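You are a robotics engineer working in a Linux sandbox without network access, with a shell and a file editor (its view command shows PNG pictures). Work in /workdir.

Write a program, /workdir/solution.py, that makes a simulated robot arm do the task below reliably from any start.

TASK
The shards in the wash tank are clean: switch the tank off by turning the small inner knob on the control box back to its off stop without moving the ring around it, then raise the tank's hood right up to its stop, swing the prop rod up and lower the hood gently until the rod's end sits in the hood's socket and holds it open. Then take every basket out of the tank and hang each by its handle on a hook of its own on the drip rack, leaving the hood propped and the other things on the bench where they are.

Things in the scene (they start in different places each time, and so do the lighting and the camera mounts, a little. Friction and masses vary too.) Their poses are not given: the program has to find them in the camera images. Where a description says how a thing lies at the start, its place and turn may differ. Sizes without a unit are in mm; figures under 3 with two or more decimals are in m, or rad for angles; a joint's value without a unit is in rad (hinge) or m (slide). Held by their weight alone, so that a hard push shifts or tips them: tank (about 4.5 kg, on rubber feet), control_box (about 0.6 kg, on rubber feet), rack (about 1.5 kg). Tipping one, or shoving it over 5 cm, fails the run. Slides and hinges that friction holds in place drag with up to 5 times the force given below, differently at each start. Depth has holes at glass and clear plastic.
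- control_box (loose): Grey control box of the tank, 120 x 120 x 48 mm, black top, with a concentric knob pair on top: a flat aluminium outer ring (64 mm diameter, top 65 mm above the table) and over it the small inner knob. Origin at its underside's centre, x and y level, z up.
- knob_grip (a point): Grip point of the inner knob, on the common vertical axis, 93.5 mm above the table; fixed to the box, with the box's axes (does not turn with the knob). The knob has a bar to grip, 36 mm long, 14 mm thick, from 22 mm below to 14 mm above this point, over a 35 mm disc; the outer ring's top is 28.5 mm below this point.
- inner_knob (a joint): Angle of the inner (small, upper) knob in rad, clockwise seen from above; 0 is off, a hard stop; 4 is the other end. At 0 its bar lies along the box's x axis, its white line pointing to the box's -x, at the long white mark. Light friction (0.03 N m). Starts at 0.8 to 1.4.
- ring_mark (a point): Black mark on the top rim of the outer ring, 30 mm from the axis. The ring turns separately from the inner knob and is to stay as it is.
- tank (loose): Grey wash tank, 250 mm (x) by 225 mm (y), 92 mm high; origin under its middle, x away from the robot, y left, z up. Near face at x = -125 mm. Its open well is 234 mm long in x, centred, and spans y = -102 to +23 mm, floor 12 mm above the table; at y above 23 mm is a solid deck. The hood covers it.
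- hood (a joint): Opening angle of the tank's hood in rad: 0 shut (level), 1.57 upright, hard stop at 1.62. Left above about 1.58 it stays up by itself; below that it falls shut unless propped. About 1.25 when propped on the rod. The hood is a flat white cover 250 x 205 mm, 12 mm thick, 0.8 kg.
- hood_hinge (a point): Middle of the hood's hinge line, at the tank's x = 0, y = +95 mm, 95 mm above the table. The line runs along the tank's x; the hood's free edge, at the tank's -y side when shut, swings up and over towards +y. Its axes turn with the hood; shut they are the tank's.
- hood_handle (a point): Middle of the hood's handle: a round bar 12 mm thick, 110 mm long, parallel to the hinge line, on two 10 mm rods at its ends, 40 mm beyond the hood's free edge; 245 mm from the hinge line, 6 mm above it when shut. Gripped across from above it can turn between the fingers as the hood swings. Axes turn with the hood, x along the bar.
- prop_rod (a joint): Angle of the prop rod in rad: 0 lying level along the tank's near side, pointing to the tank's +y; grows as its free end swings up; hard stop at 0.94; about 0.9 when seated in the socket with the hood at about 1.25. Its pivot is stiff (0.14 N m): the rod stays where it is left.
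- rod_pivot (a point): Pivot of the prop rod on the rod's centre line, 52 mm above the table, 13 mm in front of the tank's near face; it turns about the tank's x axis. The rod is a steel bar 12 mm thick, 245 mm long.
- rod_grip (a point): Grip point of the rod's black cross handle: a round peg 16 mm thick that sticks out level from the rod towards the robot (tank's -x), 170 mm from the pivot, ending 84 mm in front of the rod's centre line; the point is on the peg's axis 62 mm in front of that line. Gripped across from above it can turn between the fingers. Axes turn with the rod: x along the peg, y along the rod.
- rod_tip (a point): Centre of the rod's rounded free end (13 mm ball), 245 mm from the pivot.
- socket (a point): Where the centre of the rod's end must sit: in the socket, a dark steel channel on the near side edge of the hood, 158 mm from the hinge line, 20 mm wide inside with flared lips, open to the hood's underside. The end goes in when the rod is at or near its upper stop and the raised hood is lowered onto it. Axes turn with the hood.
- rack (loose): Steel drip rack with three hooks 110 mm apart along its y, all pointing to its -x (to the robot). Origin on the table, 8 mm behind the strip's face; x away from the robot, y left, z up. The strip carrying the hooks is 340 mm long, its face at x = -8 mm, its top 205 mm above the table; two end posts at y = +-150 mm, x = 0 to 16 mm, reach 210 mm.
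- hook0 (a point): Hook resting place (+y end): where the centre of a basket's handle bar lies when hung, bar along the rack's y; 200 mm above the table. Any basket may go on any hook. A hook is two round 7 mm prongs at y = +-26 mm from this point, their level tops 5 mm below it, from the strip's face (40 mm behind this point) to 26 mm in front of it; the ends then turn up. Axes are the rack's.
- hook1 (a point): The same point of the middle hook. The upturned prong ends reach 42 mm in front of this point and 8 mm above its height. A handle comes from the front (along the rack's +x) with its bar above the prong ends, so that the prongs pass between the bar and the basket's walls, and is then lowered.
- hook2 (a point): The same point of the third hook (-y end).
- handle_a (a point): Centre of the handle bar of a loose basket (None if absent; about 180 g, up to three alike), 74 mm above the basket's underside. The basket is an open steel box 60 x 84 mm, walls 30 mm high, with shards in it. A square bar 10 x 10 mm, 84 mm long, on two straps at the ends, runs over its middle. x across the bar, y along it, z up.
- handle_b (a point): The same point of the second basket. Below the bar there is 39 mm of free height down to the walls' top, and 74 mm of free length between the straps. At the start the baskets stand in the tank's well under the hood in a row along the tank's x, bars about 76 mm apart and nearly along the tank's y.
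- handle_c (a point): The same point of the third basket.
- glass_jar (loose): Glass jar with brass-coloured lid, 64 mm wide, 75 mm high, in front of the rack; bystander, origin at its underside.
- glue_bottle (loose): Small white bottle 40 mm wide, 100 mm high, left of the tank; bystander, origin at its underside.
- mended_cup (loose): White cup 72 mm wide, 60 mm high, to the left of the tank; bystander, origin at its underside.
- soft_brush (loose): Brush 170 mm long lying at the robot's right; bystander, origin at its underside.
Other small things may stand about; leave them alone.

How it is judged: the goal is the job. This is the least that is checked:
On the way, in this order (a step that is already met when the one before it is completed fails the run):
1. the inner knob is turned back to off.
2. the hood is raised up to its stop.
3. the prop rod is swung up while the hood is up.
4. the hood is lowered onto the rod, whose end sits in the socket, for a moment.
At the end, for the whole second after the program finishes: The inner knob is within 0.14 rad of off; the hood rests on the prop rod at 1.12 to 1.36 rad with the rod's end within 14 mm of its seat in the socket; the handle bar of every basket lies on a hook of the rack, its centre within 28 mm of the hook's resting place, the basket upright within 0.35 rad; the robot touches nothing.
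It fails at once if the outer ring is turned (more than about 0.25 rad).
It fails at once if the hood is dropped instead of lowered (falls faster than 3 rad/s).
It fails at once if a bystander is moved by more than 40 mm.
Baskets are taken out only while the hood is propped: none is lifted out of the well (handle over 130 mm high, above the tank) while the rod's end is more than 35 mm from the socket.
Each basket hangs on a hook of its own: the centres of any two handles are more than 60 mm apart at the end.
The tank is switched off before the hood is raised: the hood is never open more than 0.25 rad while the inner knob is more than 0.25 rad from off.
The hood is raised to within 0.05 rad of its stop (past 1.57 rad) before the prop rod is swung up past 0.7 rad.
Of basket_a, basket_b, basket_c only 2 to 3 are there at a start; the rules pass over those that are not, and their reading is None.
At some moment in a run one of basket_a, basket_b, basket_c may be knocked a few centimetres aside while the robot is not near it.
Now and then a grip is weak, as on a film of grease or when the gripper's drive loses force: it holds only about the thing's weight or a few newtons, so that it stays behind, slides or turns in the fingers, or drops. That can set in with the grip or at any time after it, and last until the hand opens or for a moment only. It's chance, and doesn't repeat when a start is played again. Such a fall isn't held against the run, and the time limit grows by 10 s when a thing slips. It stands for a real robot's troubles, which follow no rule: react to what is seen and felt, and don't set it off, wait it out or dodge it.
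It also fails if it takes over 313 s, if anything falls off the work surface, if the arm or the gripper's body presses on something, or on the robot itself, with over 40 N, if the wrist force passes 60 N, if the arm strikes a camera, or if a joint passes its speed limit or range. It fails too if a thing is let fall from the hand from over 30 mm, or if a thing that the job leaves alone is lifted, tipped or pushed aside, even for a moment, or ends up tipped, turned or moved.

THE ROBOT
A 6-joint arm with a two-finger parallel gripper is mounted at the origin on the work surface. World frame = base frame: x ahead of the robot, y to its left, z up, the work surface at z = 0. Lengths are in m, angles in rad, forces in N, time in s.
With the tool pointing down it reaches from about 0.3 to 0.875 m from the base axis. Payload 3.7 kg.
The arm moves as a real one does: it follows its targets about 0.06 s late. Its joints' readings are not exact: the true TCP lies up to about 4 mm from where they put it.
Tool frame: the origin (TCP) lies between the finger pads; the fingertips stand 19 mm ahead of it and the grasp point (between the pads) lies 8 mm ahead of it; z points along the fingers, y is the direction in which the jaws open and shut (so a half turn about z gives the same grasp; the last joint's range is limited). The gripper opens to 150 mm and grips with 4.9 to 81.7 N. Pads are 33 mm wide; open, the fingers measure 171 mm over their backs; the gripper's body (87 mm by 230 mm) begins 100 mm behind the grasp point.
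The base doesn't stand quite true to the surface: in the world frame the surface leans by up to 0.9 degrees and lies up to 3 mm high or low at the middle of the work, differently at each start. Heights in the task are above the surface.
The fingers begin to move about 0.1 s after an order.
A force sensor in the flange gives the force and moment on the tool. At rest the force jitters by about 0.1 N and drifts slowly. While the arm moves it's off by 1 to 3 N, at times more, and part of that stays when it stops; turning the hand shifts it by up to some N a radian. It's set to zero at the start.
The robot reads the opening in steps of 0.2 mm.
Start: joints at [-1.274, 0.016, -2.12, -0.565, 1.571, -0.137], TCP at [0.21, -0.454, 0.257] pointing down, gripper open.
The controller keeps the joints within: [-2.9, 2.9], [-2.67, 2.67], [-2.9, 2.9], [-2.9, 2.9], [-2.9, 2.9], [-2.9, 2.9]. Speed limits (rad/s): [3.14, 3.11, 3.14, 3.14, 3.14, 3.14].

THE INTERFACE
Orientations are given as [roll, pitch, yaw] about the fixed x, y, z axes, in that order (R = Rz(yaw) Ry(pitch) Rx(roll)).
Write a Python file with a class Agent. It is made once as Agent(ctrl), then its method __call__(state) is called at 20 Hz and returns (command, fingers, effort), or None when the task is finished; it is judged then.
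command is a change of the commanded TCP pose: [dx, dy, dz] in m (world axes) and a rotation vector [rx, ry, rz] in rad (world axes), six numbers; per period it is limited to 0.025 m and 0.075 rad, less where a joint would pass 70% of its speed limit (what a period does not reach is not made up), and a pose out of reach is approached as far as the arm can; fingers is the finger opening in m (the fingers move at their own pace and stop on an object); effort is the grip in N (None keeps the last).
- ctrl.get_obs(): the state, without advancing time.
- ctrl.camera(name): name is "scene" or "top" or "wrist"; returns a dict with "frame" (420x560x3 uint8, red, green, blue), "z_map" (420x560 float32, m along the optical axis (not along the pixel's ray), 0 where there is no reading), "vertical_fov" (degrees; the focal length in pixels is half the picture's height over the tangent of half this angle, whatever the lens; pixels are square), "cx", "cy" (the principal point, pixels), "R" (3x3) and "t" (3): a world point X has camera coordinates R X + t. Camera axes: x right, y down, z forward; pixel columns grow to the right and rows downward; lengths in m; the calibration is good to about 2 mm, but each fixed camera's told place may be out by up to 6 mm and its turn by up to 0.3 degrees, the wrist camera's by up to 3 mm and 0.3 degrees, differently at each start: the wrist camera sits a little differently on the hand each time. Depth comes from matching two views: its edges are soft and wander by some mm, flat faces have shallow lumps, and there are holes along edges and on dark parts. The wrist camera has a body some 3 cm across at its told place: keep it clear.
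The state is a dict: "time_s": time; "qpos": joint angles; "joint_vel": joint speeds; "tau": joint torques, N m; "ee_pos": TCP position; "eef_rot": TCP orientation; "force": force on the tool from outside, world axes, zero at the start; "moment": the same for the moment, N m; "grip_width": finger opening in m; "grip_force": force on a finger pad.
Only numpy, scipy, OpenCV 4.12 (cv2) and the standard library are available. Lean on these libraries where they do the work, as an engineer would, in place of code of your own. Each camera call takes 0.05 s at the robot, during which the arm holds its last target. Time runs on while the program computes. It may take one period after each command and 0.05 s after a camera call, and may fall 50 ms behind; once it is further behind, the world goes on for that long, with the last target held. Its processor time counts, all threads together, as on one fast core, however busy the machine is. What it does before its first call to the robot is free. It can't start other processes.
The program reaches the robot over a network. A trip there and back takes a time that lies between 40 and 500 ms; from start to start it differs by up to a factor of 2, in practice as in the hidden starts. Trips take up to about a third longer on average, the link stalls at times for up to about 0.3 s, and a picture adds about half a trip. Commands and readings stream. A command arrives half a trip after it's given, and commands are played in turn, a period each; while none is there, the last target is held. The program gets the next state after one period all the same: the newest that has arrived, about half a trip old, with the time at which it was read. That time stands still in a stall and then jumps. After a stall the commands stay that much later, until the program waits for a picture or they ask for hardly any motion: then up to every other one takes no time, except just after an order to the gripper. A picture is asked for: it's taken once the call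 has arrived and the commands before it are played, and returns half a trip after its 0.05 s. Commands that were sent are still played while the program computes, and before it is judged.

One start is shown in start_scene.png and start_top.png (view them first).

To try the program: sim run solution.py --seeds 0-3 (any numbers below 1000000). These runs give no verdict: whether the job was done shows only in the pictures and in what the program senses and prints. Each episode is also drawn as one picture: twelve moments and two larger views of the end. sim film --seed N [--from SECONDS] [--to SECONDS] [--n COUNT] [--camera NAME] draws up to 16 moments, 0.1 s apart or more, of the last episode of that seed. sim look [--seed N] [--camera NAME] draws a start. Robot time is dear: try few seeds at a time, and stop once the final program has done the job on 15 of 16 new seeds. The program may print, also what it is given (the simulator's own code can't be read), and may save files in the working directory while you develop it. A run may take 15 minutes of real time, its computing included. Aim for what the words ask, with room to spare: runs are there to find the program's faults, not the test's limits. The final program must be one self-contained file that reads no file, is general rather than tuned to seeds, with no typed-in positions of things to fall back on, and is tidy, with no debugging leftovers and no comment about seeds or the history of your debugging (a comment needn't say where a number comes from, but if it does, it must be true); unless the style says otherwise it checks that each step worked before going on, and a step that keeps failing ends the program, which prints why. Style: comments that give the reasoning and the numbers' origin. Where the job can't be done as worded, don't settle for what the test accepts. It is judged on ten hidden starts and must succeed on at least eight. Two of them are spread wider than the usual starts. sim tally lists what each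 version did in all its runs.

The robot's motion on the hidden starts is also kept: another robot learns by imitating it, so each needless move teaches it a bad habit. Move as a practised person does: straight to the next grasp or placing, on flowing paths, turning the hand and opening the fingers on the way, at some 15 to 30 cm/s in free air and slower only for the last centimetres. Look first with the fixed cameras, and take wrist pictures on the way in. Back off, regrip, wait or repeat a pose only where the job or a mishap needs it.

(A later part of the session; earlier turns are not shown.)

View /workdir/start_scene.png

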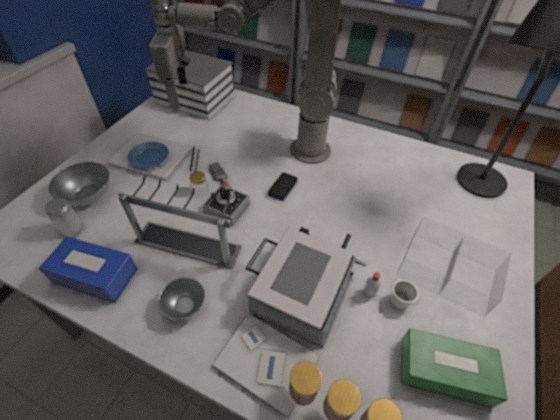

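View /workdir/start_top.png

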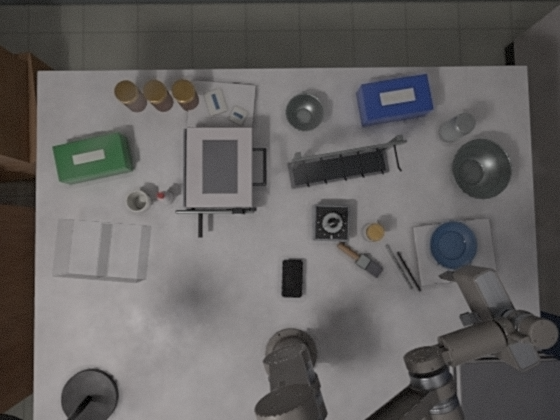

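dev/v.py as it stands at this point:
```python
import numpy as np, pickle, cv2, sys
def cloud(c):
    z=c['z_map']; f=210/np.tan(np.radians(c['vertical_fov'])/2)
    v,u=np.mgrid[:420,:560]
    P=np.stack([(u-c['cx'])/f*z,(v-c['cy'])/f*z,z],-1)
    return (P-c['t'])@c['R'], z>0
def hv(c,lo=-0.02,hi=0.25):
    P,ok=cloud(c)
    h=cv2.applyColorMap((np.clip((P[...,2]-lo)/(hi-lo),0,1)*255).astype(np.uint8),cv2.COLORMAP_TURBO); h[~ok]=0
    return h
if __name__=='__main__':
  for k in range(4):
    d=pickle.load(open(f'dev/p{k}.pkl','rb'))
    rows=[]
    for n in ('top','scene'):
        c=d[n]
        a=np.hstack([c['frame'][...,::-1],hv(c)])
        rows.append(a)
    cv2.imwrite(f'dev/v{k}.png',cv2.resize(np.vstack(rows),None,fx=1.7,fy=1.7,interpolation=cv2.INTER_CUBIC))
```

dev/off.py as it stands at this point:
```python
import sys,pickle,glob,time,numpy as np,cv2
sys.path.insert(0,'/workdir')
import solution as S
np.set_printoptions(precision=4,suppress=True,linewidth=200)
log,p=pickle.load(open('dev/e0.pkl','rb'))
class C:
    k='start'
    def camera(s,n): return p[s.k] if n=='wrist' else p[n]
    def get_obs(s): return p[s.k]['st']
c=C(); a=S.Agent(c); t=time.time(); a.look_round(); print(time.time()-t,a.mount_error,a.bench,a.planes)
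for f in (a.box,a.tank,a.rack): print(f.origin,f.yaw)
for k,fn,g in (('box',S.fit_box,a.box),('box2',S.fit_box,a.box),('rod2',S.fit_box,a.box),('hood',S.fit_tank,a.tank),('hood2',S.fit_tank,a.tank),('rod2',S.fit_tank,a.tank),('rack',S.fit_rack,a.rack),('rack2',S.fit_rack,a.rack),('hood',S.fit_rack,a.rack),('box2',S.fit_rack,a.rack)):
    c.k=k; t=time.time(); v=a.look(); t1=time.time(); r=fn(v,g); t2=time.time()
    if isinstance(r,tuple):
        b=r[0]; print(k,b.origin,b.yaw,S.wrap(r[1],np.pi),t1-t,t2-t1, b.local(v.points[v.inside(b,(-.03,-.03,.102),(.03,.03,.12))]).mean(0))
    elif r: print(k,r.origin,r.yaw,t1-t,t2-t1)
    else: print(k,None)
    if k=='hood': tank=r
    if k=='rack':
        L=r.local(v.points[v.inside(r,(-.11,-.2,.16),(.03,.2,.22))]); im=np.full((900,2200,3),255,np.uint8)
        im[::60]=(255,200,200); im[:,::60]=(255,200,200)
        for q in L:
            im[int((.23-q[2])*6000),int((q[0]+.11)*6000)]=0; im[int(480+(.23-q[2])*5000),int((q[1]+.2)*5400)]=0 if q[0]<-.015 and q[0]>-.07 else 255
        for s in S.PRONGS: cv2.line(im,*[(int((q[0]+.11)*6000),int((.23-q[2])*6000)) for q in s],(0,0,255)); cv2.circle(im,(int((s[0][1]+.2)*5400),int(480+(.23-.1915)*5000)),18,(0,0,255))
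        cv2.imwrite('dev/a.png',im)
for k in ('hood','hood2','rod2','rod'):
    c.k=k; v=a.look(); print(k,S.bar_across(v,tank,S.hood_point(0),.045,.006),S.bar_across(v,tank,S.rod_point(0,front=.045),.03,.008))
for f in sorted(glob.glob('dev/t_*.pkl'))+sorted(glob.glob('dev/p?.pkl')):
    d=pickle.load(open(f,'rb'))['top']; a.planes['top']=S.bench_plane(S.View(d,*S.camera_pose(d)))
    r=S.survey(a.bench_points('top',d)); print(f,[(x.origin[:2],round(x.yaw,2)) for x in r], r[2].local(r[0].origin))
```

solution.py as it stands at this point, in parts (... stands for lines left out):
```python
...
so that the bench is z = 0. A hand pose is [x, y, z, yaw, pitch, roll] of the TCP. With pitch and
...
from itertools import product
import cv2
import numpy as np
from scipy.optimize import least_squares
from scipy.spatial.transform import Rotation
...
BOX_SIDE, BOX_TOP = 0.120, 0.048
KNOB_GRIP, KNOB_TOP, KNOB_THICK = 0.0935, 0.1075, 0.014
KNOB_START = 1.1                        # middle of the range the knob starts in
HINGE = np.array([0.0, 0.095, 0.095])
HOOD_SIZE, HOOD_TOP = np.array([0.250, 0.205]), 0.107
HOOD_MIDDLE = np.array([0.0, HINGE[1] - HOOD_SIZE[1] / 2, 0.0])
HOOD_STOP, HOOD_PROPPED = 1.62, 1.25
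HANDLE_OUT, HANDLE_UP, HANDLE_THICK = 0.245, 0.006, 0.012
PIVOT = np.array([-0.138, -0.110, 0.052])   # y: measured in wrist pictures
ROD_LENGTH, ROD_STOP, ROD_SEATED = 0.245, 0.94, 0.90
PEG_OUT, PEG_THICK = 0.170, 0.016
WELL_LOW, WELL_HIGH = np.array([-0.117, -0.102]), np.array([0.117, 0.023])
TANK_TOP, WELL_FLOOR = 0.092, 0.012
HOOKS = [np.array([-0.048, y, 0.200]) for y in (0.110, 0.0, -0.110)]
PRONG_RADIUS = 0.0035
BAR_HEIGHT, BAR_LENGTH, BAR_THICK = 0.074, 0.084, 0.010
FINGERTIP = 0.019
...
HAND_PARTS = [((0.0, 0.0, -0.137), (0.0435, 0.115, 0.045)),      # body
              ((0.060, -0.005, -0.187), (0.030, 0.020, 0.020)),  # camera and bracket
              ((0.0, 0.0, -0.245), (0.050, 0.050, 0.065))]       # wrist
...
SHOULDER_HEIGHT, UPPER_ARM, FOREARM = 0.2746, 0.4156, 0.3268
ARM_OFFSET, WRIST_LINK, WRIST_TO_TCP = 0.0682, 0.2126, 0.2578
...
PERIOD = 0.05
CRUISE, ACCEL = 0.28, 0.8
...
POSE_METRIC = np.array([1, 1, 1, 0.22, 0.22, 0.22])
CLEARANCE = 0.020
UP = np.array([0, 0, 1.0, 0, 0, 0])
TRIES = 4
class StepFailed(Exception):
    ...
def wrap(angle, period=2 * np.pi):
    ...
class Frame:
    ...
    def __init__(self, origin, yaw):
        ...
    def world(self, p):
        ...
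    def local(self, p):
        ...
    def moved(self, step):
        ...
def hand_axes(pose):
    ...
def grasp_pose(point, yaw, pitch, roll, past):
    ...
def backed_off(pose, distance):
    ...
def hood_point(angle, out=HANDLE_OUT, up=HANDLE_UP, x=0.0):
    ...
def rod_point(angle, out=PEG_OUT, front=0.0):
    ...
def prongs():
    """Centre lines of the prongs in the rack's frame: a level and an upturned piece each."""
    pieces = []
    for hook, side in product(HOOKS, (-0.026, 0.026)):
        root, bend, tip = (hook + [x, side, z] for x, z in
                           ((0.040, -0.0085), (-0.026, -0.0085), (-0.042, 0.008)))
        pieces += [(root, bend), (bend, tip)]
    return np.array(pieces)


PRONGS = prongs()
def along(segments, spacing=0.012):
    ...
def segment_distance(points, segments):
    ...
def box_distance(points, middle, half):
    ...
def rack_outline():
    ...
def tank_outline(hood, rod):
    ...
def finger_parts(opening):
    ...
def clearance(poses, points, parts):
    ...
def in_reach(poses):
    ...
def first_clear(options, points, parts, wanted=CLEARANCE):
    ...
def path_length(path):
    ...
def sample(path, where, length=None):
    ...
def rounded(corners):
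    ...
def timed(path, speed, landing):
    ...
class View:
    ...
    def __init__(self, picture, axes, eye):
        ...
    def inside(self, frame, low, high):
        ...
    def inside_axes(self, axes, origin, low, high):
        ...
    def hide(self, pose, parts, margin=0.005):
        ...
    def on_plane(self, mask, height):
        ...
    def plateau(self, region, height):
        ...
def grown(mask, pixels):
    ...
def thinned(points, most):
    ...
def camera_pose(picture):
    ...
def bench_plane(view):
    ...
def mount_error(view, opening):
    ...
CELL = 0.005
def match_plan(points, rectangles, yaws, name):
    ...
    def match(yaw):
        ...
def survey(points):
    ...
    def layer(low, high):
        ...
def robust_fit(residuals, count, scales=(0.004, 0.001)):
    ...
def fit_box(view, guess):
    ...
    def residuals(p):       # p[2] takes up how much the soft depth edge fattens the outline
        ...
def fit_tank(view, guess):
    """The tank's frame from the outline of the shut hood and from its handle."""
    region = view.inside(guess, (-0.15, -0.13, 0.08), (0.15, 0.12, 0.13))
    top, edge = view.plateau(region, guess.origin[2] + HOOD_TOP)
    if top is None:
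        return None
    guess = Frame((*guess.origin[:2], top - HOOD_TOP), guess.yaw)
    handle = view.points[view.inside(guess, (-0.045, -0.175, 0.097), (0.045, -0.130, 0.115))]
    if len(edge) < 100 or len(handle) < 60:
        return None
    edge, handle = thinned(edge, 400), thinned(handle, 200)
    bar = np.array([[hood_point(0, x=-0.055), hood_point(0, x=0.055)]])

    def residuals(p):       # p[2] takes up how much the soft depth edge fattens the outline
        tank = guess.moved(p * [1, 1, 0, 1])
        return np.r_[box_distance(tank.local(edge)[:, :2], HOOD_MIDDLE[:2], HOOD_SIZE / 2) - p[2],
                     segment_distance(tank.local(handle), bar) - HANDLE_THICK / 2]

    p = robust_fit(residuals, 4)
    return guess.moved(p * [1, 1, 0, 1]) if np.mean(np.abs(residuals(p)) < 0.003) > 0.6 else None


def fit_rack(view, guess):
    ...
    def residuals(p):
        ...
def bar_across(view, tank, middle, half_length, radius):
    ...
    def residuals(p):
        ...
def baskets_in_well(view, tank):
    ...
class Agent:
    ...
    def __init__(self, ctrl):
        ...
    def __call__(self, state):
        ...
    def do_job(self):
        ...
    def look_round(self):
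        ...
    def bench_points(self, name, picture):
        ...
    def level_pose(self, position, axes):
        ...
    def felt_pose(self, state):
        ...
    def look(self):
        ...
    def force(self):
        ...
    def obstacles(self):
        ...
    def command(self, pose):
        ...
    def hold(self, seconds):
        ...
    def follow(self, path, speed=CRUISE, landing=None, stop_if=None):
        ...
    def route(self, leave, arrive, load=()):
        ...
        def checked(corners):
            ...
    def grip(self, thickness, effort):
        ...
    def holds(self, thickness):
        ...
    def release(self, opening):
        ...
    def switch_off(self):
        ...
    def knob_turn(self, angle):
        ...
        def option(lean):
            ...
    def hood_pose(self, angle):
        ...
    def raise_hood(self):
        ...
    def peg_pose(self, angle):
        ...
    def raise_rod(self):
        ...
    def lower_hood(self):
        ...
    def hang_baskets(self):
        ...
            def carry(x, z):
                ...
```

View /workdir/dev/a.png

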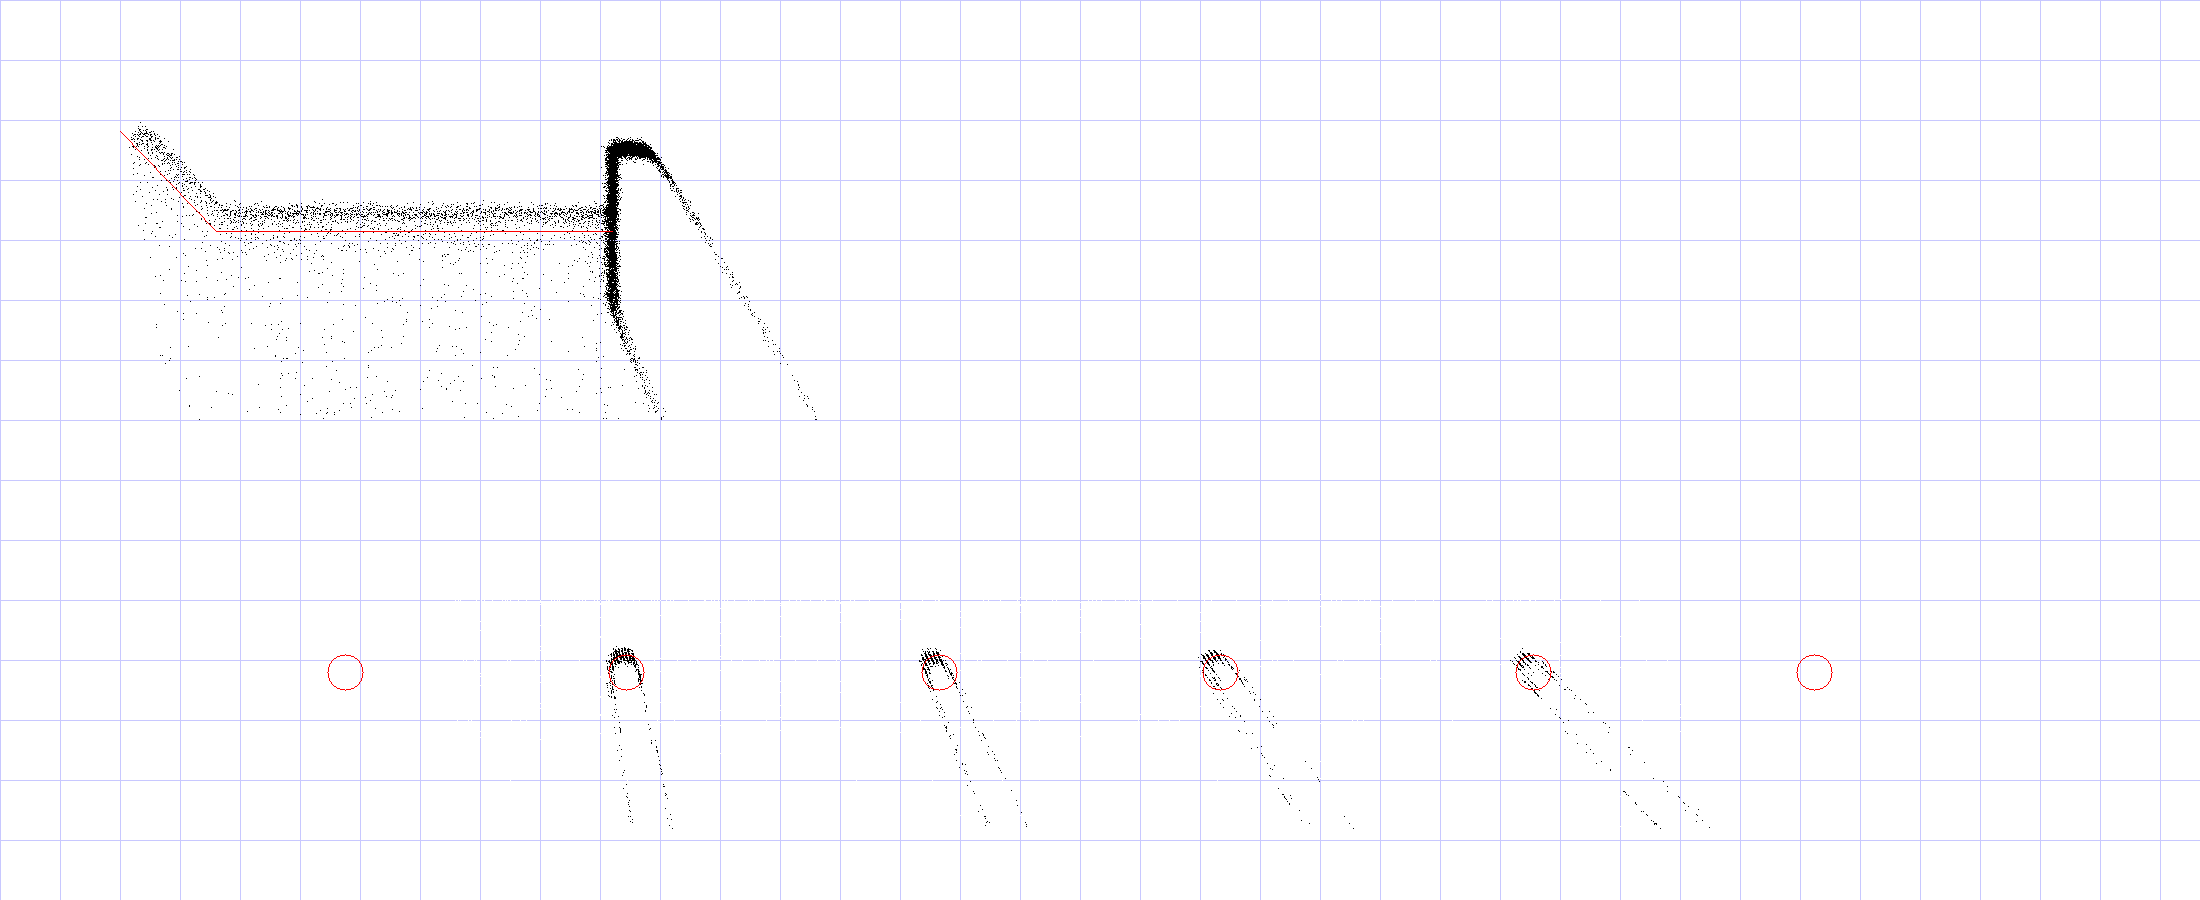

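```bash
cd /workdir; python3 - <<'E'
s=open('solution.py').read()
s=s.replace("(-0.042, 0.008)))","(-0.0385, 0.0045)))")
s=s.replace("(-0.045, -0.175, 0.097), (0.045, -0.130, 0.115))]","(-0.08, -0.175, 0.097), (0.08, -0.125, 0.115))]")
s=s.replace("    bar = np.array([[hood_point(0, x=-0.055), hood_point(0, x=0.055)]])\n","""    bar = np.array([[hood_point(0, x=-0.055), hood_point(0, x=0.055)]])
    ends = np.array([[hood_point(0, HOOD_SIZE[1], x=x), hood_point(0, x=x)] for x in (-0.055, 0.055)])
""")
s=s.replace("""                     segment_distance(tank.local(handle), bar) - HANDLE_THICK / 2]""","""                     np.minimum(segment_distance(tank.local(handle), bar) - HANDLE_THICK / 2,
                                segment_distance(tank.local(handle), ends) - 0.005)]""").replace("thinned(handle, 200)","thinned(handle, 300)")
open('solution.py','w').write(s)
E
sed -i "s/if k=='hood': tank=r/if k=='hood2': tank=r/" dev/off.py; python3 dev/off.py | sed -n 5,18p
cat > dev/rec.py <<'E'

# ---------------- recorder (development only)
import pickle as _pk, hashlib as _h, sys as _sys, traceback as _tb
np.set_printoptions(precision=4,suppress=True,linewidth=200)
_A=Agent
class _C:
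    def __init__(s,c,a): s.c=c; s.a=a; s.pics=[]
    def get_obs(s): return s.c.get_obs()
    def camera(s,n):
        p=s.c.camera(n); s.pics.append(dict(p,name=n,st=s.c.get_obs(),tick=len(s.a.log),where=s.a.where(),frames={k:(getattr(s.a,k).origin,getattr(s.a,k).yaw) for k in('box','tank','rack') if hasattr(s.a,k)})); return p
class Agent(_A):
    def __init__(s,c):
        s.log=[]; s.rc=_C(c,s); _A.__init__(s,s.rc)
    def where(s):
        g=s.job; w=[]
        f=_sys._getframe()
        if g.gi_running:
            while f: w.append(f.f_code.co_name); f=f.f_back
            return '/'.join(x for x in w[::-1] if hasattr(_A,x) and x[0]!='_' and x!='do_job')
        while g is not None and hasattr(g,'gi_code'): w.append(g.gi_code.co_name); g=g.gi_yieldfrom
        return '/'.join(w[1:])
    def tamper(s,st,r): return r
    def __call__(s,st):
        try: r=_A.__call__(s,st)
        except Exception: print(_tb.format_exc()); r=None
        if r is not None: r=s.tamper(st,r)
        s.log.append((st,getattr(s,'pose',None),r,s.where()))
        if r is None:
            for n in ('top','scene'): s.rc.camera(n)
            k=_h.md5(s.rc.pics[0]['t'].tobytes()).hexdigest()[:4]; print('REC',k,round(st['time_s'],1))
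            _pk.dump((s.log,s.rc.pics),open(f'/workdir/dev/r_{k}.pkl','wb'))
        return r
E
cat > dev/go <<'E'
#!/bin/bash
cd /workdir; cat solution.py dev/rec.py $2 > dev/run.py; sim run dev/run.py --seeds $1
E
chmod +x dev/go; dev/go 5
```

```text
box [ 0.427  -0.1273  0.0013] 0.3764859583140416 -0.8440831689321384 0.008967161178588867 0.017276525497436523 [-0.0001  0.0005  0.1065]
box2 [ 0.4266 -0.1255  0.0017] 0.3801324075570425 -0.8584282002362187 0.01302194595336914 0.008129596710205078 [-0.0004  0.0002  0.1064]
rod2 [ 0.4249 -0.1222  0.0006] 0.38074572722502226 -0.8860060661203688 0.009618997573852539 0.010872602462768555 [-0.0002 -0.0011  0.1061]
hood [0.619  0.1953 0.0026] 0.08482888334788977 0.0054645538330078125 0.022633790969848633
hood2 [0.6208 0.1957 0.0027] 0.08579807619574482 0.006682634353637695 0.023625850677490234
rod2 [0.6172 0.1971 0.002 ] 0.08756565058101523 0.006192922592163086 0.01724720001220703
rack [ 0.6089 -0.285   0.0007] -0.07122856879689352 0.005582332611083984 0.025254487991333008
rack2 [ 0.6089 -0.2849  0.0007] -0.071171835987434 0.00637364387512207 0.030263662338256836
hood [ 0.6108 -0.2865  0.0011] -0.06802014853860078 0.009400367736816406 0.06430506706237793
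box2 [ 0.6099 -0.2862  0.0009] -0.06908771336295062 0.005643606185913086 0.021808147430419922
hood [ 0.     -0.1495  0.0999] None
hood2 [ 0.     -0.1485  0.0998] None
rod2 [ 0.     -0.1497  0.099 ] [-0.183   0.0606  0.0523]
rod None [-0.183   0.0609  0.0524]
seed 5: ran (53.56 s, 0.28 s of it while the program computed)
  peaks (forces smoothed over 0.04 s; joint_speed as a share of its limit): {'wrist_N': 18.59, 'joint_speed': 0.46}
  printed:
    box [ 0.4266 -0.1266  0.0013] 0.38060404342860554 1.2254397323871504 [ 0.0033 -0.0054  0.0013] [ 0.0012 -0.0001  0.0004]
    knob after -0.024972880809892573 [ 0.4271 -0.127   0.0015] 0.39796050468400296
    tank [0.6195 0.1957 0.0028] 0.08268624468363754 [ 0.0009 -0.0021  0.0015] 0.0026862446836378867
    handle up [0.     0.1125 0.3392] [0.     0.113  0.3394]
    peg [-0.183   0.0602  0.0525] [-0.138  0.06   0.052]
    peg up [-0.183  -0.0034  0.1831] [-0.138  -0.0077  0.1878]
    handle propped [0.     0.0233 0.3284] [0.     0.0234 0.3294]
    bars [(array([-0.0764, -0.0375,  0.0845]), 0.046), (array([-0.0023, -0.0275,  0.0849]), 0.014), (array([ 0.0764, -0.0352,  0.0851]), 0.027)]
    rack [ 0.6009 -0.2877  0.0009] -0.13086653534527082 [-0.0117  0.0028 -0.0004] -0.0708665353452706
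    bars [(array([-0.003 , -0.0275,  0.0848]), 0.003), (array([ 0.0762, -0.0353,  0.0852]), 0.028)]
    rack [ 0.6012 -0.2848  0.001 ] -0.07393599220294492 [0.0003 0.0028 0.0002] 0.0569305431423259
    bars [(array([ 0.0775, -0.0347,  0.0854]), 0.018)]
    rack [ 0.6017 -0.2848  0.001 ] -0.07186984536918332 [ 0.0004  0.     -0.    ] 0.0020661468337615924
    REC c3ad 51.5
seed 5 drawn, picture: /workdir/pics/film_18_5.png
1 run
```

View /workdir/pics/film_18_5.png

```bash
cd /workdir; cat > dev/show.py <<'E'
import sys,pickle,numpy as np,cv2
sys.path.insert(0,'dev')
from v import hv
k=sys.argv[1]; log,pics=pickle.load(open(f'dev/r_{k}.pkl','rb'))
t0,t1=(float(sys.argv[2]),float(sys.argv[3])) if len(sys.argv)>3 else (0,999)
ps=[p for p in pics[3:] if t0<=p['st']['time_s']<=t1]
im=[]
for p in ps:
    a=np.hstack([p['frame'][:300,:,::-1],hv(p,-.02,.36)[:300]]) if len(ps)<=12 else np.ascontiguousarray(p['frame'][:300,:,::-1]); cv2.putText(a,f"{p['st']['time_s']:.1f} {p['where']}",(5,15),0,.5,(0,0,255)); im.append(a)
n=2 if len(ps)<=12 else 4
while len(im)%n: im.append(im[0]*0)
cv2.imwrite('dev/a.png',np.vstack([np.hstack(im[i:i+n]) for i in range(0,len(im),n)]))
log=[l for l in log if t0<=l[0]['time_s']<=t1]
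T=np.array([l[0]['time_s'] for l in log]); W=2200; g=np.full((1300,W,3),255,np.uint8); X=((T-T[0])/(T[-1]-T[0])*(W-1)).astype(int)
for t in range(int(T[0])+1,int(T[-1])+1):
    x=int((t-T[0])/(T[-1]-T[0])*(W-1)); g[:,x]=225; cv2.putText(g,str(t),(x,1295),0,.45,(0,0,0))
def plot(y0,h,Y,lo,hi,st,name):
    for v in np.arange(lo,hi+1e-9,st):
        y=int(y0+h-(v-lo)/(hi-lo)*h); g[y]=215; cv2.putText(g,f'{v:.3g}',(0,y),0,.4,(0,0,0))
    for c,y in zip([(0,0,255),(0,160,0),(255,0,0)],np.atleast_2d(Y.T)):
        cv2.polylines(g,[np.c_[X,np.clip(y0+h-(y-lo)/(hi-lo)*h,0,1299).astype(int)]],False,c,1,16)
    cv2.putText(g,name,(50,y0+15),0,.6,(0,0,0))
A=lambda k:np.array([l[0][k] for l in log])
plot(10,450,A('force'),-25,25,5,'force'); plot(480,200,A('moment')[:,2],-.6,.6,.2,'Mz'); plot(700,250,np.c_[A('grip_width')*1000,A('grip_force')],0,50,10,'width, grip')
P=A('ee_pos'); v=np.r_[0,np.linalg.norm(np.diff(P,axis=0),axis=1)/np.maximum(np.diff(T),.05)]
plot(970,300,np.c_[v,P[:,2]],0,.4,.1,'speed,z')
cv2.imwrite('dev/b.png',g)
E
python3 dev/show.py c3ad
```

View /workdir/dev/a.png

View /workdir/dev/b.png

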